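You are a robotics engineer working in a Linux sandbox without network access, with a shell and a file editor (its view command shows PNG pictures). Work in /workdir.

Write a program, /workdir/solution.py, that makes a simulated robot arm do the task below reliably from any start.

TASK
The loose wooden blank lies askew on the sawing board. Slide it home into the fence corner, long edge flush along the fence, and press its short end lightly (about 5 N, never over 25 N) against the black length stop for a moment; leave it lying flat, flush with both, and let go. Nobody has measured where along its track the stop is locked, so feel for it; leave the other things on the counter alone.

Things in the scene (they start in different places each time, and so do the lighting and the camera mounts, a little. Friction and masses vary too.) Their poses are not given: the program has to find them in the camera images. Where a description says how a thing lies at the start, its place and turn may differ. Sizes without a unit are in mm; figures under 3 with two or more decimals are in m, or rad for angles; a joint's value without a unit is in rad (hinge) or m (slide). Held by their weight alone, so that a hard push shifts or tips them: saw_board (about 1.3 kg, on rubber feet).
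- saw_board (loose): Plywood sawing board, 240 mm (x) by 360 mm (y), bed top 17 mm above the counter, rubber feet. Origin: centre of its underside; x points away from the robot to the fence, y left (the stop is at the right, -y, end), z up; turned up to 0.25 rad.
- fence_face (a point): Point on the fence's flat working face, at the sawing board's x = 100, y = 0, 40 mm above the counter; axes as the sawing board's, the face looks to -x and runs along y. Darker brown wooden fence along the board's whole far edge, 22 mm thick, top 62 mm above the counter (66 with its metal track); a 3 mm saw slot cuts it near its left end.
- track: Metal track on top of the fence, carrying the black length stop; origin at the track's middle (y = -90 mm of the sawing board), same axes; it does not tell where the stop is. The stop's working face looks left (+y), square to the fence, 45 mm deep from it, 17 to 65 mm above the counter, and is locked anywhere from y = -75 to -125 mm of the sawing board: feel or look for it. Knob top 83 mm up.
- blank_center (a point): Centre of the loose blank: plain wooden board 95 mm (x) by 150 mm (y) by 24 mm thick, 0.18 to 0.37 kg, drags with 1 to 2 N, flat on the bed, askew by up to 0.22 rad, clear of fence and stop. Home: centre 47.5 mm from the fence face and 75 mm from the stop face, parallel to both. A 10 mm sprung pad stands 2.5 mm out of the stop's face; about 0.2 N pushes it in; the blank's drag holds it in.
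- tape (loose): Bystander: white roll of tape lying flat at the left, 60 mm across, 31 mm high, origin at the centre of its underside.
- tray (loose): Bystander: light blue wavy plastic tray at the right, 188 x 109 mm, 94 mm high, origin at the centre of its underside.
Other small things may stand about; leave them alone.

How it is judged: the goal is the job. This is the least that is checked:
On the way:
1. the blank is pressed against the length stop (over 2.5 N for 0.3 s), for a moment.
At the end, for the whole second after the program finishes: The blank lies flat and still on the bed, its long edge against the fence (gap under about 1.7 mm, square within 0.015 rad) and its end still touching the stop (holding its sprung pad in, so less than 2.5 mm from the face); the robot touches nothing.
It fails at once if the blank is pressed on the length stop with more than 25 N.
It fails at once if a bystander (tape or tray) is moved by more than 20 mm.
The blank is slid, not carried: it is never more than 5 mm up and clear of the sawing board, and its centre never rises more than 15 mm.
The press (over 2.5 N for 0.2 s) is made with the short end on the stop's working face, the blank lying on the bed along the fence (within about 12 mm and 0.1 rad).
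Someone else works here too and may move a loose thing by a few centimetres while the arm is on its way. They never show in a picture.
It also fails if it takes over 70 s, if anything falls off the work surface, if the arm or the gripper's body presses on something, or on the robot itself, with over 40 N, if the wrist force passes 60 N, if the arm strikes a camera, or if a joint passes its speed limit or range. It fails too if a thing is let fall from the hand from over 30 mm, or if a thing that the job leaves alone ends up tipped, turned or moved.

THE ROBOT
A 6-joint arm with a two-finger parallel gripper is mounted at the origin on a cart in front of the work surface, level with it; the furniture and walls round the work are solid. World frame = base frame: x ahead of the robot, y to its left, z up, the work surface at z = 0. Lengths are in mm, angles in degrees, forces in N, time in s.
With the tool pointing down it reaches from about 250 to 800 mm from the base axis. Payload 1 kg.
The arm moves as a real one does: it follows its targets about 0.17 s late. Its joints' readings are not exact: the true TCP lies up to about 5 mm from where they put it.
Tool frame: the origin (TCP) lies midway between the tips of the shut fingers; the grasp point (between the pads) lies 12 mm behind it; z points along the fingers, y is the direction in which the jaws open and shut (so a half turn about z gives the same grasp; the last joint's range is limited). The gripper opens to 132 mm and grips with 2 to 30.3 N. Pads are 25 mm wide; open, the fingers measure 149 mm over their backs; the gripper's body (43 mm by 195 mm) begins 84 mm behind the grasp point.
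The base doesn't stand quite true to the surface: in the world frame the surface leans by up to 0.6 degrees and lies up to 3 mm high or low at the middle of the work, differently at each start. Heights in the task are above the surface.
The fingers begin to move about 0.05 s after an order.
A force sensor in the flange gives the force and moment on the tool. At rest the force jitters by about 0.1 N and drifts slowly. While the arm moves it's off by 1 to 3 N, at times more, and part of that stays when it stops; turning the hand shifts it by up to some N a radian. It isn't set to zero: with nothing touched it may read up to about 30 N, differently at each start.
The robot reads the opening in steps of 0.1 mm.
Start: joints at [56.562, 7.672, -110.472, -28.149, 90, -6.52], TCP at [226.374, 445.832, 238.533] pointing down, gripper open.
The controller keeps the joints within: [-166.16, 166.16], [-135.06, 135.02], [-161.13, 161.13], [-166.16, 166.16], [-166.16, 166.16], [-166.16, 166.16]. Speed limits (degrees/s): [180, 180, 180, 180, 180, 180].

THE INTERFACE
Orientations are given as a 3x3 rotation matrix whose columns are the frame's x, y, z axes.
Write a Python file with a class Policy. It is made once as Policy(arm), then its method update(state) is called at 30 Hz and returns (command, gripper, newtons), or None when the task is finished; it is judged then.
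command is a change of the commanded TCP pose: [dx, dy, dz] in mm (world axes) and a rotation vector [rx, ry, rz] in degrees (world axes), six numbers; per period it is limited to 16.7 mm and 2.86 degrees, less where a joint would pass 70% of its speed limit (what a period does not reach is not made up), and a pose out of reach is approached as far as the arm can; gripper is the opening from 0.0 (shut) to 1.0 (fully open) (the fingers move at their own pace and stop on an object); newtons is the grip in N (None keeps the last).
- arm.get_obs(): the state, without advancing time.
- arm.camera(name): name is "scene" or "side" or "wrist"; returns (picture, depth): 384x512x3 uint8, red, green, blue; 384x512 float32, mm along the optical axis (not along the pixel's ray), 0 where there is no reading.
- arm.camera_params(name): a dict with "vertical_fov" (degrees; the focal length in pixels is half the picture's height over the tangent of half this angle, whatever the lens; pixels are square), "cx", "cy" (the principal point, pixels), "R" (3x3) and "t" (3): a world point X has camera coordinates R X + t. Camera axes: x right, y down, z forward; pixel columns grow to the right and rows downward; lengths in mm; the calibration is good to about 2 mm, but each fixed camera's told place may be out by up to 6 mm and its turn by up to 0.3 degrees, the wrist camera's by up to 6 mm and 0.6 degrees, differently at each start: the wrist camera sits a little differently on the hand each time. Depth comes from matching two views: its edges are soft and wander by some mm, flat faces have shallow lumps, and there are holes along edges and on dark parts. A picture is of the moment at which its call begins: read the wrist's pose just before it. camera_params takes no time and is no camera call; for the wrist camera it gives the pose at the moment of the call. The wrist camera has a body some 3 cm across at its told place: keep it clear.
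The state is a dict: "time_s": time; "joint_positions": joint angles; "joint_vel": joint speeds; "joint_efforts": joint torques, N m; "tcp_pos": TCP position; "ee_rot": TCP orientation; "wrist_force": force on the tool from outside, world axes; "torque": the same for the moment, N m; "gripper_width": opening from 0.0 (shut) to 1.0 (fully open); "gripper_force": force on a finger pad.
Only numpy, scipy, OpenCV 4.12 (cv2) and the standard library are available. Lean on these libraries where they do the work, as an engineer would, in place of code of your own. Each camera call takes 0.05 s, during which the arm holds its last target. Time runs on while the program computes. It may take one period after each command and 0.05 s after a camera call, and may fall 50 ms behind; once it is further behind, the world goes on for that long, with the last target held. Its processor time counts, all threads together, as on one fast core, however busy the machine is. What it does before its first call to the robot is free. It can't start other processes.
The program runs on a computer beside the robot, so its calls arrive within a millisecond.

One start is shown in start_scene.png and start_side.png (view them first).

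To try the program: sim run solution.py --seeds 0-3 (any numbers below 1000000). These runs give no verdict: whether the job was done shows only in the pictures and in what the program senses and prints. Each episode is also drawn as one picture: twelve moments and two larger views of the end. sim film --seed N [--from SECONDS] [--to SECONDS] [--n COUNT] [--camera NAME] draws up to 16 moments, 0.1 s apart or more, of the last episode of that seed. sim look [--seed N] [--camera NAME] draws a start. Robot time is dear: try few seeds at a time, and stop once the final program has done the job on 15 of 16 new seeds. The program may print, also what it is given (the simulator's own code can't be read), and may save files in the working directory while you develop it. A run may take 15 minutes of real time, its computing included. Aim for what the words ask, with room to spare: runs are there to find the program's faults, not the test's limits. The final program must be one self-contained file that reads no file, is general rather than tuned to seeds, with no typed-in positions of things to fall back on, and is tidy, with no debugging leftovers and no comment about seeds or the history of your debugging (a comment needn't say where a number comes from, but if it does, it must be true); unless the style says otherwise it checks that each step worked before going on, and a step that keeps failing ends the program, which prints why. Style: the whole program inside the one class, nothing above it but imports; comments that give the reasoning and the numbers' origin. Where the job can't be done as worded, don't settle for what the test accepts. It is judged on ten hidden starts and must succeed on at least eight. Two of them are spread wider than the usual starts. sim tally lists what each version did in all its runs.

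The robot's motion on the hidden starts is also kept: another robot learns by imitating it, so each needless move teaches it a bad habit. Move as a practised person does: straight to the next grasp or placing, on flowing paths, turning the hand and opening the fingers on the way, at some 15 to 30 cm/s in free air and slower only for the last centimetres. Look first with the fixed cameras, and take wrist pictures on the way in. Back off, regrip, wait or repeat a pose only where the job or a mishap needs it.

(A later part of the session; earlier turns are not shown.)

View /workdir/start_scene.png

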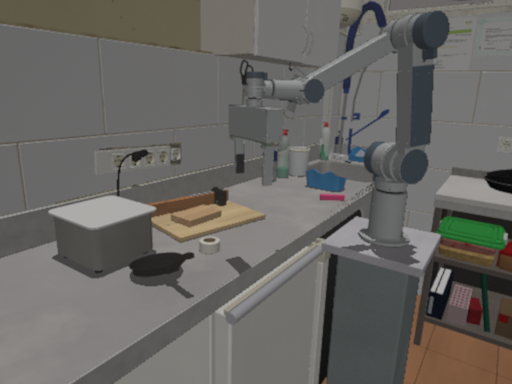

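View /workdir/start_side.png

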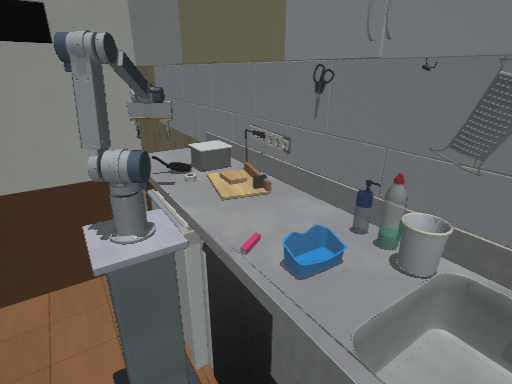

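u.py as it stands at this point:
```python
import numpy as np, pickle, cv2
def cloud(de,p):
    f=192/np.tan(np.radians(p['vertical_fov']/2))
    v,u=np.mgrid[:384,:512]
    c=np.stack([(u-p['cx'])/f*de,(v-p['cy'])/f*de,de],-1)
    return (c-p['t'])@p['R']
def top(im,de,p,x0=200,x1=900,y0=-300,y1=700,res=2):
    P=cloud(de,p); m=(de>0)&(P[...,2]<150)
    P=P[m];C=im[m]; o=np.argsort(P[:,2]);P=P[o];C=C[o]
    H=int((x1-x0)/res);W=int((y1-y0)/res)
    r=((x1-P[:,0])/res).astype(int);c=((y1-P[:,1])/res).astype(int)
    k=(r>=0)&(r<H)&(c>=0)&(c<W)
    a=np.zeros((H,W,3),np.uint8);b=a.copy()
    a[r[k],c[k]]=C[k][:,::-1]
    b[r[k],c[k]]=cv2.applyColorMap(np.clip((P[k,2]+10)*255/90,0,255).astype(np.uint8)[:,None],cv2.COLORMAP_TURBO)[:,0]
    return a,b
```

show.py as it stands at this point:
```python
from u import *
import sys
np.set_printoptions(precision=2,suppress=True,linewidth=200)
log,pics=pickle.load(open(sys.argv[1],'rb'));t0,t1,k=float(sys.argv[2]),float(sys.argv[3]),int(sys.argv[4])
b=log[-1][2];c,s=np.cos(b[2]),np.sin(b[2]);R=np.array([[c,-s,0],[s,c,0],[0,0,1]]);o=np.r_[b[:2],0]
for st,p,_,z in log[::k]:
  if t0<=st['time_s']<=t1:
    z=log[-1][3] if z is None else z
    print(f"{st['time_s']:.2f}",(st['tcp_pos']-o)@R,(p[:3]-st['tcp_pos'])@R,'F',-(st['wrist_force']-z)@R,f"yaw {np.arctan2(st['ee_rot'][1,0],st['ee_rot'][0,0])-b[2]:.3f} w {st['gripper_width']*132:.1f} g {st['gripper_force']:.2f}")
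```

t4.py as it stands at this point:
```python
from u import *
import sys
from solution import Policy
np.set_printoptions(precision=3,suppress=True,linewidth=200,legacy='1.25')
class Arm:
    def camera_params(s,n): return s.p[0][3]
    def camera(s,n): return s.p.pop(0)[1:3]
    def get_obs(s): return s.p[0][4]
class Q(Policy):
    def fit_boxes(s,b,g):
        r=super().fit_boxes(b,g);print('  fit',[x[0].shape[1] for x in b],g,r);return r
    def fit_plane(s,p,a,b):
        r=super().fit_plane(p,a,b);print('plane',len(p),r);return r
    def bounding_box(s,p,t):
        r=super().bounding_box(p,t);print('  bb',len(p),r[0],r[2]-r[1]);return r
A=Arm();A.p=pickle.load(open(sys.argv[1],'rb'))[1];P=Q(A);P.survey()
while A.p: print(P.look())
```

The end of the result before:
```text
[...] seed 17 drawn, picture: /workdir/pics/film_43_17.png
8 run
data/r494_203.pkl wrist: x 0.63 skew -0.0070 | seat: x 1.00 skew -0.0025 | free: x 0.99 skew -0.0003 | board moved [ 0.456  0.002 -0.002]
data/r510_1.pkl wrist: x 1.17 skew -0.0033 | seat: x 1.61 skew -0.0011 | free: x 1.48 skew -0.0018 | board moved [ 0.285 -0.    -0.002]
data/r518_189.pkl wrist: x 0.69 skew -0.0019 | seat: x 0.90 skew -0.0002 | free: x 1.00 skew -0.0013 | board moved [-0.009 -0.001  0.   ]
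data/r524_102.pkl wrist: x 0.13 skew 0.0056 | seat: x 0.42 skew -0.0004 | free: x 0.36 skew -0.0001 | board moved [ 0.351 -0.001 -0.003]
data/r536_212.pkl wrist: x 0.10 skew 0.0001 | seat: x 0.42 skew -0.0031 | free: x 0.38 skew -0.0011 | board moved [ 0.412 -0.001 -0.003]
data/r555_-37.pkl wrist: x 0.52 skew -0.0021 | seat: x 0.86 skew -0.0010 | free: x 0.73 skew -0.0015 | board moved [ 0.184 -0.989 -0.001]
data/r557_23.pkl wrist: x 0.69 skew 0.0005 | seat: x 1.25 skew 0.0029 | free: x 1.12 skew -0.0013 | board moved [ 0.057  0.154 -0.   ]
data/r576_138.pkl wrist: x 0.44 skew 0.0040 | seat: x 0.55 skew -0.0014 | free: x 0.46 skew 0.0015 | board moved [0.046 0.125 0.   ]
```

```bash
cd /workdir; cat > pr.py <<'E'
from u import *
import sys
for f in sys.argv[1:]:
  log,pics=pickle.load(open(f,'rb'));b=log[-1][2];c,s=np.cos(b[2]),np.sin(b[2]);R=np.array([[c,-s,0],[s,c,0],[0,0,1]])
  t=np.array([l[0]['time_s'] for l in log]);g=np.array([2*l[0]['gripper_force'] for l in log]);F=np.array([(l[3]-l[0]['wrist_force'])@R for l in log]);p=np.array([l[0]['tcp_pos']@R for l in log])
  i=np.nonzero(g>4)[0][-1];j=i
  while g[j-1]>4:j-=1
  k=slice(max(j,i-14),i)
  v=np.linalg.norm(np.diff(p,axis=0),axis=1)/np.diff(t)
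  drag=np.median(g[(g>.3)&(t<t[j]-1.2)])
  print(f"{f:22s} >4N for {t[i]-t[j]:.2f}s pads {g[k].mean():.1f} (max {g.max():.1f}) Fx {F[k,0].mean():.1f} Fy {F[k,1].mean():.1f} drag {drag:.1f} travel under load {p[j,1]-p[i,1]:.2f} phi {np.arctan2(p[i,1],p[i,0]):.2f} vmax {v.max():.0f}")
E
python3 pr.py data/r*.pkl; mv data/r*.pkl old/
cat > inj.py <<'E'

Logged=Policy
class Policy(Logged):
    def __init__(s,arm):
        super().__init__(arm); s.off=np.zeros(3); s.n=0
        if MODE=='late': s.off=np.array([-22.,25,0])
        if MODE=='land': s.off=np.array([20.,-22,0])
        cp=s.arm.camera_params
        def params(n):
            p=dict(cp(n)); p['t']=p['t']-p['R']@s.off; return p
        s.arm.camera_params=params
    def find_mount_error(s,on_hand,h):
        return super().find_mount_error(on_hand-s.off@s.state['ee_rot'],h)
    def find_stop(s,*a):
        return None if MODE=='blind' and s.ph!='let_go' else super().find_stop(*a)
    def update(s,st):
        if MODE=='late' and st['tcp_pos'][2]<88: s.off[:]=0
        if MODE=='land' and s.ph=='let_go': s.off[:]=0
        return super().update(st)
    def let_go(s):
        r=yield from super().let_go(); s.n+=1
        return 'injected' if MODE=='retry' and s.n==1 else r
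E
for m in blind:12 late:11 retry:16 land:14; do (cat solution.py tail.py; echo "MODE='${m%:*}'; SNAP=False"; cat inj.py) > dev.py; echo "== $m"; sim run dev.py --seeds ${m#*:} | cut -c1-330; done; python3 pr.py data/r*.pkl
```

```text
data/r494_203.pkl      >4N for 0.80s pads 5.4 (max 5.5) Fx 1.0 Fy -5.0 drag 1.1 travel under load 0.77 phi 0.55 vmax 280
data/r510_1.pkl        >4N for 0.10s pads 4.0 (max 4.6) Fx 0.9 Fy -3.7 drag 0.8 travel under load 0.03 phi 0.07 vmax 281
data/r518_189.pkl      >4N for 0.60s pads 6.6 (max 6.8) Fx 1.2 Fy -7.6 drag 0.7 travel under load -0.07 phi 0.44 vmax 280
data/r524_102.pkl      >4N for 0.73s pads 4.7 (max 5.0) Fx 1.0 Fy -5.5 drag 0.9 travel under load 1.08 phi 0.38 vmax 282
data/r536_212.pkl      >4N for 0.90s pads 5.2 (max 5.3) Fx 1.1 Fy -6.0 drag 0.8 travel under load 0.75 phi 0.61 vmax 280
data/r555_-37.pkl      >4N for 1.00s pads 4.9 (max 5.7) Fx 0.9 Fy -4.3 drag 1.0 travel under load 1.05 phi 0.06 vmax 282
data/r557_23.pkl       >4N for 0.60s pads 6.3 (max 6.9) Fx 1.5 Fy -6.7 drag 1.0 travel under load -0.17 phi 0.28 vmax 282
data/r576_138.pkl      >4N for 0.73s pads 6.6 (max 6.7) Fx 1.1 Fy -6.2 drag 1.2 travel under load -0.08 phi 0.09 vmax 281
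== blind:12
seed 12: ran (14.77 s)
  peaks (forces smoothed over 0.04 s; joint_speed as a share of its limit): {'wrist_N': 5.98, 'joint_speed': 0.39}
  printed:
    1.00 z239 True [496.093 205.238  -0.174] [-5.089 63.217  0.185] None [-112.456  100.798    0.33 ] 0.054
    1.25 z238 True [496.867 205.404  -0.172] [-5.36  63.828  0.183] None [-66.748  74.672   0.091] 0.053
    1.50 z221 True [497.814 204.938  -0.168] [-5.249 63.9    0.175] None [-41.651  59.254  -0.184] 0.025
    1.75 z168 True [498.319 204.199  -0.165] [-5.41  64.342  0.172] None [-37.902  57.621  -0.469] 0.053
    2.00 z110 True [498.317 203.7    -0.167] [-5.599 64.461  0.175] None [-37.284  57.472  -0.622] 0.051
    2.25 z73 True [498.317 203.7    -0.167] [-5.578 63.996  0.173] None [-37.792  57.198  -0.639] 0.033
    3.27 z35 True [498.317 203.7    -0.167] [-0.945 57.716  0.127] None [-29.02   42.669  -0.62 ] 0.031
    3.65 z35 True [498.317 203.7    -0.167] [21.608 28.651  0.011] None [-28.986  42.667  -0.619] 0.027
    4.03 z35 True [498.317 203.7    -0.167] [45.559  5.804 -0.001] None [-29.02   42.637  -0.62 ] 0.031
    13.42 z150 True [499.328 204.767  -0.169] [ 53.023 -33.434  -0.007] -108.3 [-24.551  38.789  -0.642] 0.061
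    Done: the blank was pressed on the stop and lies home.
    [('reach', 0.0), ('slide', 2.67), ('feel_stop', 4.03), ('seat_on_fence', 9.05), ('press', 10.72), ('let_go', 12.18), (None, 13.42)] mount [1.282 0.03  0.   ] end [ 0.523 -0.111 -0.007]
    /workdir/data/r494_203.pkl
seed 12 drawn, picture: /workdir/pics/film_44_12.png
1 run
== late:11
seed 11: ran (11.3 s)
  peaks (forces smoothed over 0.04 s; joint_speed as a share of its limit): {'wrist_N': 6.4, 'joint_speed': 0.39}
  printed:
    1.57 z240 True [535.076  49.137  -0.241] [ 9.513 43.224  0.196] None [-92.779 113.989   0.132] 0.066
    1.82 z236 True [534.739  49.36   -0.241] [10.065 42.975  0.197] None [-56.155  77.675  -0.055] 0.052
    2.07 z206 True [534.798  49.522  -0.24 ] [ 9.836 43.188  0.194] -116.3 [-36.672  58.334  -0.3  ] 0.058
    2.32 z148 True [534.872  49.888  -0.238] [ 9.856 43.673  0.196] -116.3 [-34.569  55.714  -0.56 ] 0.035
    2.57 z95 True [534.872  49.888  -0.238] [ 9.977 43.753  0.196] -116.3 [-34.907  55.599  -0.642] 0.030
    2.82 z62 False [534.872  49.888  -0.238] [ 9.977 43.753  0.196] -116.3  0.026
    3.27 z58 False [534.872  49.888  -0.238] [ 9.977 43.753  0.196] -116.3  0.040
    3.52 z83 False [534.872  49.888  -0.238] [ 9.977 43.753  0.196] -116.3  0.042
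    3.77 z125 True [557.178  24.792  -0.236] [ 9.68  43.641  0.195] -116.3 [-63.053  78.103  -0.647] 0.039
    4.02 z142 True [556.963  24.728  -0.235] [ 9.91  43.738  0.191] -116.3 [-57.053  73.714  -0.643] 0.055
    4.27 z108 True [557.122  24.403  -0.233] [10.153 44.179  0.188] -116.3 [-41.061  57.333  -0.646] 0.056
    4.52 z69 True [557.615  24.764  -0.233] [ 9.892 44.022  0.19 ] -116.3 [-36.276  53.615  -0.649] 0.048
    5.57 z27 True [557.615  24.764  -0.233] [12.603 37.285  0.153] -116.3 [-28.555  42.787  -0.628] 0.040
    5.95 z27 True [557.615  24.764  -0.233] [25.562  0.579  0.022] -116.3 [-28.476  42.899  -0.627] 0.040
    6.33 z27 True [557.615  24.764  -0.233] [ 43.715 -30.386  -0.001] -116.3 [-28.485  42.941  -0.628] 0.036
    9.95 z142 True [557.221  26.69   -0.241] [ 52.891 -43.339   0.001] -117.6 [-26.145  41.155  -0.654] 0.055
    Done: the blank was pressed on the stop and lies home.
    [('reach', 0.0), ('slide', 4.97), ('seat_on_fence', 6.42), ('press', 7.38), ('let_go', 8.68), (None, 9.95)] mount [-4.951  2.108  0.   ] end [ 0.391 -0.754  0.001]
    /workdir/data/r535_48.pkl
seed 11 drawn, picture: /workdir/pics/film_45_11.png
1 run
== retry:16
seed 16: ran (16.32 s)
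  peaks (forces smoothed over 0.04 s; joint_speed as a share of its limit): {'wrist_N': 5.95, 'joint_speed': 0.42}
  printed:
    1.70 z240 True [556.307 -37.047  -0.083] [-10.033  70.879  -0.197] None [-114.955   94.009    0.44 ] 0.033
    1.95 z241 True [556.259 -37.047  -0.082] [-9.61  71.046 -0.203] -93.3 [-69.635  66.072   0.29 ] 0.032
    2.20 z232 True [555.911 -36.954  -0.082] [-9.203 71.09  -0.198] -93.4 [-41.883  57.228   0.068] 0.032
    2.45 z190 True [556.182 -37.122  -0.082] [-9.394 71.797 -0.2  ] -93.4 [-35.98   56.226  -0.213] 0.041
    2.70 z138 True [556.378 -36.931  -0.079] [-9.446 71.562 -0.199] -93.4 [-34.683  56.682  -0.503] 0.047
    2.95 z89 True [556.349 -37.162  -0.08 ] [-9.371 71.629 -0.202] -93.4 [-35.791  56.406  -0.629] 0.052
    4.07 z37 True [556.349 -37.162  -0.08 ] [-4.642 65.125 -0.18 ] -93.4 [-27.745  43.841  -0.644] 0.033
    4.45 z37 True [556.349 -37.162  -0.08 ] [17.453 35.086 -0.044] -93.4 [-27.723  43.813  -0.644] 0.035
    4.83 z37 True [556.349 -37.162  -0.08 ] [38.472  3.071 -0.   ] -93.4 [-27.701  43.685  -0.645] 0.036
    9.28 z152 True [557.067 -36.769  -0.085] [ 52.928 -19.012  -0.001] -94.0 [-26.947  41.394  -0.671] 0.065
    Not done yet: injected.
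    9.28 z152 True [557.221 -36.551  -0.085] [ 52.93  -19.366  -0.   ] -94.2 [-27.218  41.548  -0.673] 0.065
    9.52 z154 True [557.19  -36.783  -0.084] [ 52.652 -19.038  -0.002] -94.0 [-26.704  42.966  -0.668] 0.065
    9.77 z123 True [557.101 -38.16   -0.081] [ 52.947 -17.95   -0.003] -92.9 [-33.944  53.455  -0.65 ] 0.064
    10.02 z82 True [557.101 -38.16   -0.081] [ 53.004 -17.961  -0.003] -92.9 [-35.356  53.834  -0.649] 0.073
    14.97 z152 True [557.158 -37.033  -0.085] [ 52.814 -19.221  -0.001] -94.0 [-26.491  41.492  -0.673] 0.062
    Done: the blank was pressed on the stop and lies home.
    [('reach', 0.0), ('slide', 3.47), ('seat_on_fence', 4.98), ('press', 6.32), ('let_go', 7.98), ('reach', 9.28), ('slide', 10.47), ('seat_on_fence', 10.83), ('press', 12.3), ('let_go', 13.7), (None, 14.97)] mount [-3.78  -0.718  0.   ] end [ 0.314 -0.203 -0.001]
    /workdir/data/r555_-37.pkl
seed 16 drawn, picture: /workdir/pics/film_46_16.png
1 run
== land:14
seed 14: ran (11.78 s)
  peaks (forces smoothed over 0.04 s; joint_speed as a share of its limit): {'wrist_N': 30.25, 'joint_speed': 0.39}
  printed:
    1.43 z242 True [600.053 113.401   0.174] [ 1.862 66.432 -0.012] None [-97.091 113.212   0.211] 0.057
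    1.68 z241 True [600.219 112.781   0.175] [ 2.575 67.255 -0.018] -93.4 [-60.149  75.658   0.066] 0.044
    1.93 z223 True [600.609 112.907   0.173] [ 2.46  67.04  -0.019] -93.0 [-39.313  57.485  -0.157] 0.093
    2.18 z172 True [600.988 111.902   0.177] [ 2.222 67.344 -0.016] -92.5 [-34.732  56.455  -0.445] 0.047
    2.43 z113 True [600.639 111.617   0.175] [ 2.142 67.411 -0.016] -92.5 [-33.98   55.959  -0.617] 0.058
    2.68 z73 True [600.72  111.211   0.179] [ 2.211 67.601 -0.019] -92.5 [-34.839  55.53   -0.642] 0.058
    4.30 z145 True [581.176 134.04    0.178] [-4.519 59.94  -0.001] -92.5 [-14.764  36.871  -0.664] 0.053
    Not done yet: a finger landed on something.
    4.30 z145 True [581.196 133.932   0.177] [-4.568 59.998  0.001] -92.5 [-14.704  36.933  -0.665] 0.053
    4.53 z147 True [581.088 134.126   0.178] [-4.447 59.945 -0.003] -92.5 [-14.289  36.96   -0.659] 0.051
    4.78 z117 True [580.84  133.75    0.177] [-4.353 60.082  0.001] -92.5 [-28.404  48.768  -0.652] 0.059
    5.03 z76 True [580.931 133.256   0.177] [-4.661 60.515 -0.004] -92.5 [-34.009  51.909  -0.646] 0.058
    6.08 z31 True [580.931 133.256   0.177] [ 0.036 55.1    0.023] -92.5 [-26.842  44.347  -0.668] 0.036
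    6.47 z31 True [580.931 133.256   0.177] [21.227 23.324  0.002] -92.5 [-26.821  44.417  -0.669] 0.039
    6.85 z31 True [580.931 133.256   0.177] [42.519 -6.04  -0.001] -92.5 [-26.871  44.389  -0.668] 0.038
    10.43 z146 True [581.018 134.443   0.174] [ 52.934 -17.867   0.005] -93.2 [-25.876  41.984  -0.703] 0.047
    Done: the blank was pressed on the stop and lies home.
    [('reach', 0.0), ('let_go', 3.03), ('reach', 4.3), ('slide', 5.48), ('seat_on_fence', 6.93), ('press', 7.93), ('let_go', 9.17), (None, 10.43)] mount [-3.179  2.01   0.   ] end [0.434 0.302 0.005]
    /workdir/data/r598_115.pkl
seed 14 drawn, picture: /workdir/pics/film_47_14.png
1 run
data/r494_203.pkl      >4N for 0.70s pads 10.0 (max 13.2) Fx 1.9 Fy -5.9 drag 0.8 travel under load 0.70 phi 0.54 vmax 280
data/r535_48.pkl       >4N for 0.63s pads 6.1 (max 6.2) Fx 1.1 Fy -6.0 drag 1.1 travel under load -0.05 phi 0.28 vmax 282
data/r555_-37.pkl      >4N for 0.60s pads 5.4 (max 5.8) Fx 0.5 Fy -5.8 drag 1.3 travel under load 0.53 phi 0.06 vmax 282
data/r598_115.pkl      >4N for 0.63s pads 6.1 (max 36.0) Fx 1.2 Fy -6.3 drag 1.3 travel under load -0.15 phi 0.09 vmax 282
```

```bash
cd /workdir; python3 show.py old/r510_1.pkl 5.9 7.6 1; echo; python3 show.py data/r494_203.pkl 8.8 12.4 2; python3 t4.py old/r494_203.pkl | sed -n 33,42p
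```

```text
5.92 [24.23  4.37 37.51] [ 0.68 -0.22 -0.42] F [ 2.14 -0.56 -0.03] yaw -0.615 w 96.4 g 0.70
5.95 [24.31  4.38 37.49] [ 0.73 -0.22 -0.4 ] F [ 2.52 -0.81 -0.15] yaw -0.615 w 96.4 g 0.82
5.98 [24.36  4.37 37.45] [ 0.79 -0.22 -0.37] F [ 2.76 -0.96 -0.88] yaw -0.615 w 96.4 g 1.09
6.02 [24.4   4.37 37.41] [ 0.87 -0.21 -0.33] F [ 3.16 -1.07 -1.35] yaw -0.615 w 96.4 g 1.34
6.05 [24.44  4.37 37.38] [ 0.25 -0.4  -0.3 ] F [ 3.83 -1.45 -1.9 ] yaw -0.615 w 96.4 g 1.64
6.08 [24.49  4.37 37.36] [ 0.23 -0.57 -0.27] F [ 4.7  -1.41 -2.2 ] yaw -0.615 w 96.4 g 1.97
6.17 [24.98  4.3  37.56] [-0.21 -0.96 -0.48] F [ 0.51 -0.21  0.21] yaw -0.622 w 99.3 g 0.00
6.20 [25.18  4.28 37.7 ] [-0.39 -1.12 -0.61] F [ 0.05 -0.04 -0.05] yaw -0.627 w 99.8 g 0.00
6.23 [25.23  4.26 37.72] [-0.41 -1.28 -0.63] F [ 0.06  0.   -0.06] yaw -0.631 w 100.0 g 0.00
6.27 [25.23  4.12 37.71] [-0.39 -1.33 -0.63] F [0.02 0.12 0.02] yaw -0.635 w 100.1 g 0.00
6.30 [25.25  3.94 37.72] [-0.38 -1.33 -0.63] F [-0.   -0.02 -0.08] yaw -0.637 w 100.1 g 0.00
6.33 [25.26  3.73 37.71] [-0.37 -1.3  -0.62] F [-0.28 -0.21 -0.1 ] yaw -0.639 w 100.2 g 0.12
6.37 [25.26  3.57 37.7 ] [-0.34 -1.33 -0.61] F [ 0.17 -1.04  0.23] yaw -0.640 w 100.2 g 0.54
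6.40 [25.26  3.43 37.69] [-0.32 -1.37 -0.61] F [ 0.36 -0.47  0.13] yaw -0.641 w 100.2 g 0.49
6.43 [25.27  3.29 37.69] [-0.3  -1.42 -0.6 ] F [ 0.55 -0.74  0.05] yaw -0.642 w 100.2 g 0.54
6.47 [25.27  3.14 37.68] [-0.28 -1.45 -0.59] F [ 0.49 -0.75  0.17] yaw -0.643 w 100.3 g 0.56
6.50 [25.27  2.98 37.68] [-0.26 -1.47 -0.59] F [ 0.75 -0.67  0.38] yaw -0.643 w 100.3 g 0.58
6.53 [25.29  2.82 37.68] [-0.25 -1.49 -0.59] F [ 0.82 -0.96  0.19] yaw -0.643 w 100.3 g 0.74
6.57 [25.28  2.7  37.67] [-0.22 -1.54 -0.58] F [ 1.08 -2.06  0.15] yaw -0.644 w 100.4 g 1.21
6.60 [25.28  2.62 37.66] [-0.2  -1.6  -0.57] F [ 1.38 -2.69  0.24] yaw -0.644 w 100.4 g 1.51
6.63 [25.27  2.58 37.65] [-0.18 -1.68 -0.56] F [ 1.65 -3.07 -0.23] yaw -0.644 w 100.4 g 1.65
6.67 [25.27  2.56 37.64] [-0.17 -1.76 -0.56] F [ 1.68 -3.16 -0.01] yaw -0.644 w 100.4 g 1.84
6.70 [25.27  2.53 37.64] [-0.16 -1.83 -0.55] F [ 1.98 -3.6   0.32] yaw -0.644 w 100.4 g 2.06
6.73 [25.27  2.5  37.63] [-0.15 -1.88 -0.55] F [ 2.16 -4.06 -0.16] yaw -0.644 w 100.4 g 2.31
6.77 [25.3   2.42 37.64] [-0.16 -1.86 -0.55] F [ 1.92 -4.2   0.44] yaw -0.644 w 100.4 g 2.24
6.80 [25.33  2.27 37.66] [-0.19 -1.78 -0.57] F [ 1.46 -4.13  0.5 ] yaw -0.644 w 100.3 g 2.22
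6.83 [25.36  2.11 37.66] [-0.2  -1.68 -0.58] F [ 0.75 -4.37  0.68] yaw -0.644 w 100.3 g 2.32
6.87 [25.38  1.94 37.67] [-0.22 -1.56 -0.58] F [ 0.48 -4.53  0.98] yaw -0.644 w 100.3 g 2.31
6.90 [25.4   1.77 37.68] [-0.33 -0.69 -0.59] F [ 0.03 -4.39  1.09] yaw -0.644 w 100.2 g 2.32
6.93 [25.41  1.6  37.68] [-0.35 -0.53 -0.59] F [-0.32 -4.09  1.27] yaw -0.644 w 100.2 g 2.32
6.97 [25.43  1.46 37.68] [-0.36 -0.39 -0.59] F [-0.23 -3.9   1.61] yaw -0.645 w 100.2 g 2.28
7.00 [25.43  1.4  37.68] [-0.36 -0.33 -0.59] F [-0.02 -3.93  1.46] yaw -0.645 w 100.3 g 2.26
7.03 [25.42  1.39 37.67] [-0.35 -0.32 -0.59] F [-0.01 -3.64  1.65] yaw -0.645 w 100.3 g 2.17
7.07 [25.42  1.38 37.67] [-0.35 -0.31 -0.58] F [ 0.2  -3.63  1.48] yaw -0.645 w 100.4 g 2.09
7.10 [25.42  1.38 37.67] [-0.35 -0.3  -0.58] F [ 0.17 -3.53  1.54] yaw -0.645 w 100.4 g 2.00
7.13 [25.41  1.37 37.66] [-0.34 -0.3  -0.58] F [ 0.31 -3.3   1.49] yaw -0.645 w 100.5 g 1.93
7.17 [25.41  1.37 37.67] [-0.34 -0.29 -0.58] F [ 0.37 -3.03  1.47] yaw -0.645 w 100.5 g 1.86
7.20 [25.41  1.34 37.67] [-0.34 -0.27 -0.58] F [ 0.75 -3.23  1.51] yaw -0.645 w 100.5 g 1.91
7.23 [25.41  1.33 37.67] [-0.34 -0.25 -0.58] F [ 0.63 -3.34  1.25] yaw -0.645 w 100.6 g 1.94
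7.27 [25.4   1.31 37.66] [-0.33 -0.24 -0.58] F [ 0.67 -3.39  1.49] yaw -0.645 w 100.6 g 1.96
7.30 [25.4   1.29 37.66] [-0.33 -0.22 -0.57] F [ 0.65 -3.56  1.49] yaw -0.645 w 100.6 g 1.98
7.33 [25.4   1.28 37.66] [-0.33 -0.2  -0.57] F [ 0.83 -3.77  1.34] yaw -0.645 w 100.7 g 2.00
7.37 [25.4   1.27 37.66] [-0.33 -0.19 -0.57] F [ 0.85 -3.56  1.36] yaw -0.645 w 100.7 g 2.02
7.40 [25.4   1.26 37.66] [-0.22 -0.12  0.  ] F [ 1.02 -3.68  1.21] yaw -0.645 w 100.7 g 2.04
7.43 [25.39  1.25 37.66] [-0.14 -0.07  0.  ] F [ 0.8  -3.67  1.27] yaw -0.645 w 100.7 g 2.06
7.47 [25.38  1.08 37.66] [-0.08  0.13  0.  ] F [ 1.26 -2.47  0.97] yaw -0.645 w 101.4 g 1.56
7.50 [25.42  0.73 37.68] [-0.09  0.49 -0.02] F [ 0.07 -1.62  1.18] yaw -0.645 w 102.6 g 0.73
7.53 [25.46  0.39 37.71] [-0.11  0.84 -0.05] F [-0.5  -0.26  1.12] yaw -0.645 w 104.3 g 0.07
7.57 [25.5   0.19 37.74] [-0.13  1.05 -0.08] F [-0.54  0.19  1.09] yaw -0.645 w 106.1 g 0.00
7.60 [25.51  0.06 37.74] [-0.13  1.18 -0.08] F [-0.57  0.24  0.68] yaw -0.646 w 108.0 g 0.00

8.82 [20.02 10.83 35.21] [-0.24 -1.94 -0.95] F [-0.16 -2.01  0.39] yaw -0.617 w 96.4 g 0.45
8.88 [20.02 10.36 35.21] [-0.24 -1.94 -0.95] F [ 0.28 -1.44  0.34] yaw -0.617 w 96.4 g 0.45
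8.95 [20.02  9.89 35.21] [-0.23 -1.94 -0.95] F [ 0.22 -1.69  0.53] yaw -0.617 w 96.4 g 0.46
9.02 [20.03  9.43 35.21] [-0.24 -1.94 -0.95] F [-0.14 -1.95 -0.06] yaw -0.617 w 96.4 g 0.51
9.08 [19.93  9.15 35.2 ] [ 0.09 -0.47 -0.94] F [ 0.09 -3.83  0.44] yaw -0.616 w 96.4 g 1.35
9.15 [19.95  8.86 35.22] [ 0.3  -0.18 -0.96] F [-0.09 -1.05 -0.64] yaw -0.617 w 99.4 g 0.00
9.22 [20.06  8.71 35.23] [ 0.43 -0.02 -0.96] F [-0.23 -0.69 -0.92] yaw -0.617 w 101.2 g 0.00
9.28 [20.07  8.69 35.23] [ 0.65 -0.01 -0.97] F [-0.19 -0.68 -0.99] yaw -0.617 w 101.6 g 0.00
9.35 [20.07  8.69 35.23] [ 0.89 -0.01 -0.97] F [-0.4  -0.72 -0.93] yaw -0.617 w 101.7 g 0.00
9.42 [20.06  8.69 35.23] [ 1.12 -0.01 -0.96] F [-0.33 -0.59 -0.92] yaw -0.617 w 101.7 g 0.00
9.48 [20.06  8.69 35.23] [ 1.36 -0.   -0.96] F [-0.4  -0.6  -0.97] yaw -0.617 w 101.7 g 0.00
9.55 [20.29  8.8  35.39] [ 1.36 -0.11 -1.13] F [-0.52 -0.29 -0.87] yaw -0.617 w 101.7 g 0.00
9.62 [20.86  9.08 35.8 ] [ 1.02 -0.39 -1.54] F [-0.6  -0.69 -0.77] yaw -0.617 w 101.7 g 0.00
9.68 [21.52  9.36 36.26] [ 0.6  -0.67 -2.  ] F [-0.16 -0.52 -0.27] yaw -0.617 w 101.7 g 0.02
9.75 [21.83  9.3  36.39] [ 0.53 -0.62 -2.13] F [ 0.93 -0.6   0.19] yaw -0.618 w 101.7 g 0.37
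9.82 [22.11  9.27 36.54] [ 0.48 -0.58 -2.27] F [ 1.13 -0.36  0.42] yaw -0.617 w 101.7 g 0.39
9.88 [22.48  9.3  36.52] [ 0.34 -0.62 -2.26] F [1.13 0.22 0.07] yaw -0.617 w 101.7 g 0.43
9.95 [22.79  9.34 36.3 ] [ 0.27 -0.65 -2.04] F [ 1.7  -0.04 -1.23] yaw -0.617 w 101.7 g 0.60
10.02 [23.1   9.4  36.14] [ 0.19 -0.71 -1.88] F [ 1.84 -0.28 -1.75] yaw -0.617 w 101.8 g 0.71
10.08 [23.34  9.42 35.97] [ 0.19 -0.73 -1.71] F [ 1.54 -0.27 -1.26] yaw -0.617 w 101.8 g 0.71
10.15 [23.49  9.41 35.77] [ 0.26 -0.72 -1.5 ] F [ 1.64 -0.56 -1.17] yaw -0.617 w 101.8 g 0.71
10.22 [23.65  9.38 35.59] [ 0.34 -0.69 -1.32] F [ 1.24 -0.84 -1.03] yaw -0.617 w 101.8 g 0.72
10.28 [23.83  9.36 35.46] [ 0.39 -0.67 -1.19] F [ 1.44 -0.92 -0.55] yaw -0.617 w 101.8 g 0.73
10.35 [24.04  9.34 35.38] [ 0.41 -0.65 -1.11] F [ 1.25 -0.79 -0.99] yaw -0.617 w 101.8 g 0.73
10.42 [24.26  9.32 35.32] [ 0.43 -0.63 -1.06] F [ 1.18 -0.49 -1.21] yaw -0.617 w 101.8 g 0.70
10.48 [24.49  9.3  35.28] [ 0.44 -0.6  -1.02] F [ 1.4  -0.39 -1.27] yaw -0.617 w 101.8 g 0.71
10.55 [24.66  9.29 35.23] [ 0.5  -0.6  -0.97] F [ 1.93 -0.46 -2.07] yaw -0.617 w 101.8 g 1.10
10.62 [24.78  9.33 35.21] [ 0.61 -0.64 -0.94] F [ 2.61 -0.75 -2.35] yaw -0.617 w 101.8 g 1.35
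10.68 [24.97  9.43 35.22] [ 0.66 -0.73 -0.96] F [ 2.6  -1.03 -2.6 ] yaw -0.617 w 101.8 g 1.44
10.75 [25.13  9.49 35.19] [ 0.14 -1.16 -0.93] F [ 3.83 -0.73 -3.43] yaw -0.617 w 101.8 g 1.97
10.82 [25.41  9.36 35.16] [ 0.11 -1.4  -0.89] F [-0.21  0.13 -0.23] yaw -0.621 w 104.1 g 0.00
10.88 [25.69  8.97 35.11] [ 0.07 -1.37 -0.85] F [0.24 0.23 0.11] yaw -0.632 w 105.2 g 0.00
10.95 [25.91  8.6  35.12] [ 0.09 -1.38 -0.85] F [ 0.01 -0.18 -0.08] yaw -0.639 w 105.4 g 0.00
11.02 [26.11  8.29 35.12] [ 0.13 -1.43 -0.86] F [ 0.08 -0.09  0.1 ] yaw -0.643 w 105.5 g 0.00
11.08 [26.31  7.94 35.12] [ 0.17 -1.44 -0.86] F [-0.07 -0.21  0.11] yaw -0.645 w 105.5 g 0.00
11.15 [26.5   7.62 35.12] [ 0.22 -1.5  -0.86] F [0.23 0.1  0.26] yaw -0.646 w 105.5 g 0.00
11.22 [26.68  7.32 35.12] [ 0.28 -1.56 -0.85] F [ 0.18 -0.18  0.15] yaw -0.646 w 105.5 g 0.20
11.28 [26.76  7.17 35.1 ] [ 0.45 -1.77 -0.84] F [ 1.29 -1.11 -0.23] yaw -0.647 w 105.5 g 0.69
11.35 [26.83  7.04 35.1 ] [ 0.61 -2.   -0.84] F [ 1.61 -1.4  -0.35] yaw -0.647 w 105.6 g 0.79
11.42 [26.99  6.78 35.1 ] [ 0.67 -2.08 -0.84] F [ 1.5  -1.87 -0.43] yaw -0.647 w 105.6 g 1.02
11.48 [27.08  6.64 35.09] [ 0.76 -2.2  -0.83] F [ 2.24 -3.02 -0.62] yaw -0.646 w 105.5 g 1.60
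11.55 [27.13  6.57 35.09] [ 0.82 -2.31 -0.83] F [ 2.44 -4.35 -0.87] yaw -0.646 w 105.4 g 2.07
11.62 [27.17  6.52 35.09] [ 0.82 -2.33 -0.82] F [ 3.1  -5.24 -1.17] yaw -0.645 w 105.3 g 2.60
11.68 [27.31  6.33 35.1 ] [ 0.73 -2.2  -0.83] F [ 2.47 -5.58 -0.68] yaw -0.645 w 105.2 g 2.69
11.75 [27.44  6.13 35.11] [ 0.62 -2.03 -0.84] F [ 2.51 -5.36 -0.95] yaw -0.645 w 105.1 g 3.13
11.82 [27.52  6.   35.1 ] [ 0.56 -1.92 -0.84] F [ 2.3  -5.48 -1.01] yaw -0.646 w 104.8 g 3.63
11.88 [27.57  5.93 35.11] [ 0.06 -1.16 -0.85] F [ 2.15 -5.58 -1.12] yaw -0.646 w 104.7 g 4.20
11.95 [27.59  5.9  35.11] [ 0.03 -1.13 -0.85] F [ 2.07 -5.72 -0.69] yaw -0.646 w 104.6 g 4.60
12.02 [27.59  5.91 35.11] [ 0.03 -1.14 -0.85] F [ 1.72 -5.92 -0.8 ] yaw -0.646 w 104.5 g 5.19
12.08 [27.59  5.92 35.12] [ 0.03 -1.15 -0.86] F [ 1.78 -6.05 -0.32] yaw -0.646 w 104.4 g 5.56
12.15 [27.59  5.92 35.12] [ 0.03 -1.15 -0.85] F [ 1.56 -6.2  -0.64] yaw -0.646 w 104.4 g 6.10
12.22 [27.59  5.92 35.12] [ 0.01 -0.51  0.  ] F [ 1.42 -6.31 -0.41] yaw -0.646 w 104.3 g 6.59
12.28 [27.67  5.69 35.09] [-0.07  0.01  0.03] F [ 0.8  -2.11 -0.91] yaw -0.646 w 106.1 g 0.75
12.35 [27.95  5.18 35.12] [-0.36  0.64  0.  ] F [-0.44 -0.92 -0.68] yaw -0.647 w 109.5 g 0.00
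True
plane 5921 [ 0.013  0.005 15.444]
  bb 9082 6.661338147750939e-16 [ 88.825 143.821]
  fit [497] [505.072 266.274   0.   ] [503.44  267.734   0.007]
  bb 260 -0.6199999999999999 [11.141 30.448]
True
plane 7729 [ 0.013  0.004 15.57 ]
  bb 13627 -0.05999999999999939 [ 90.996 143.939]
  fit [549] [506.402 258.796  -0.06 ] [505.483 260.203  -0.046]
  bb 650 -0.1799999999999995 [13.017 37.593]
```

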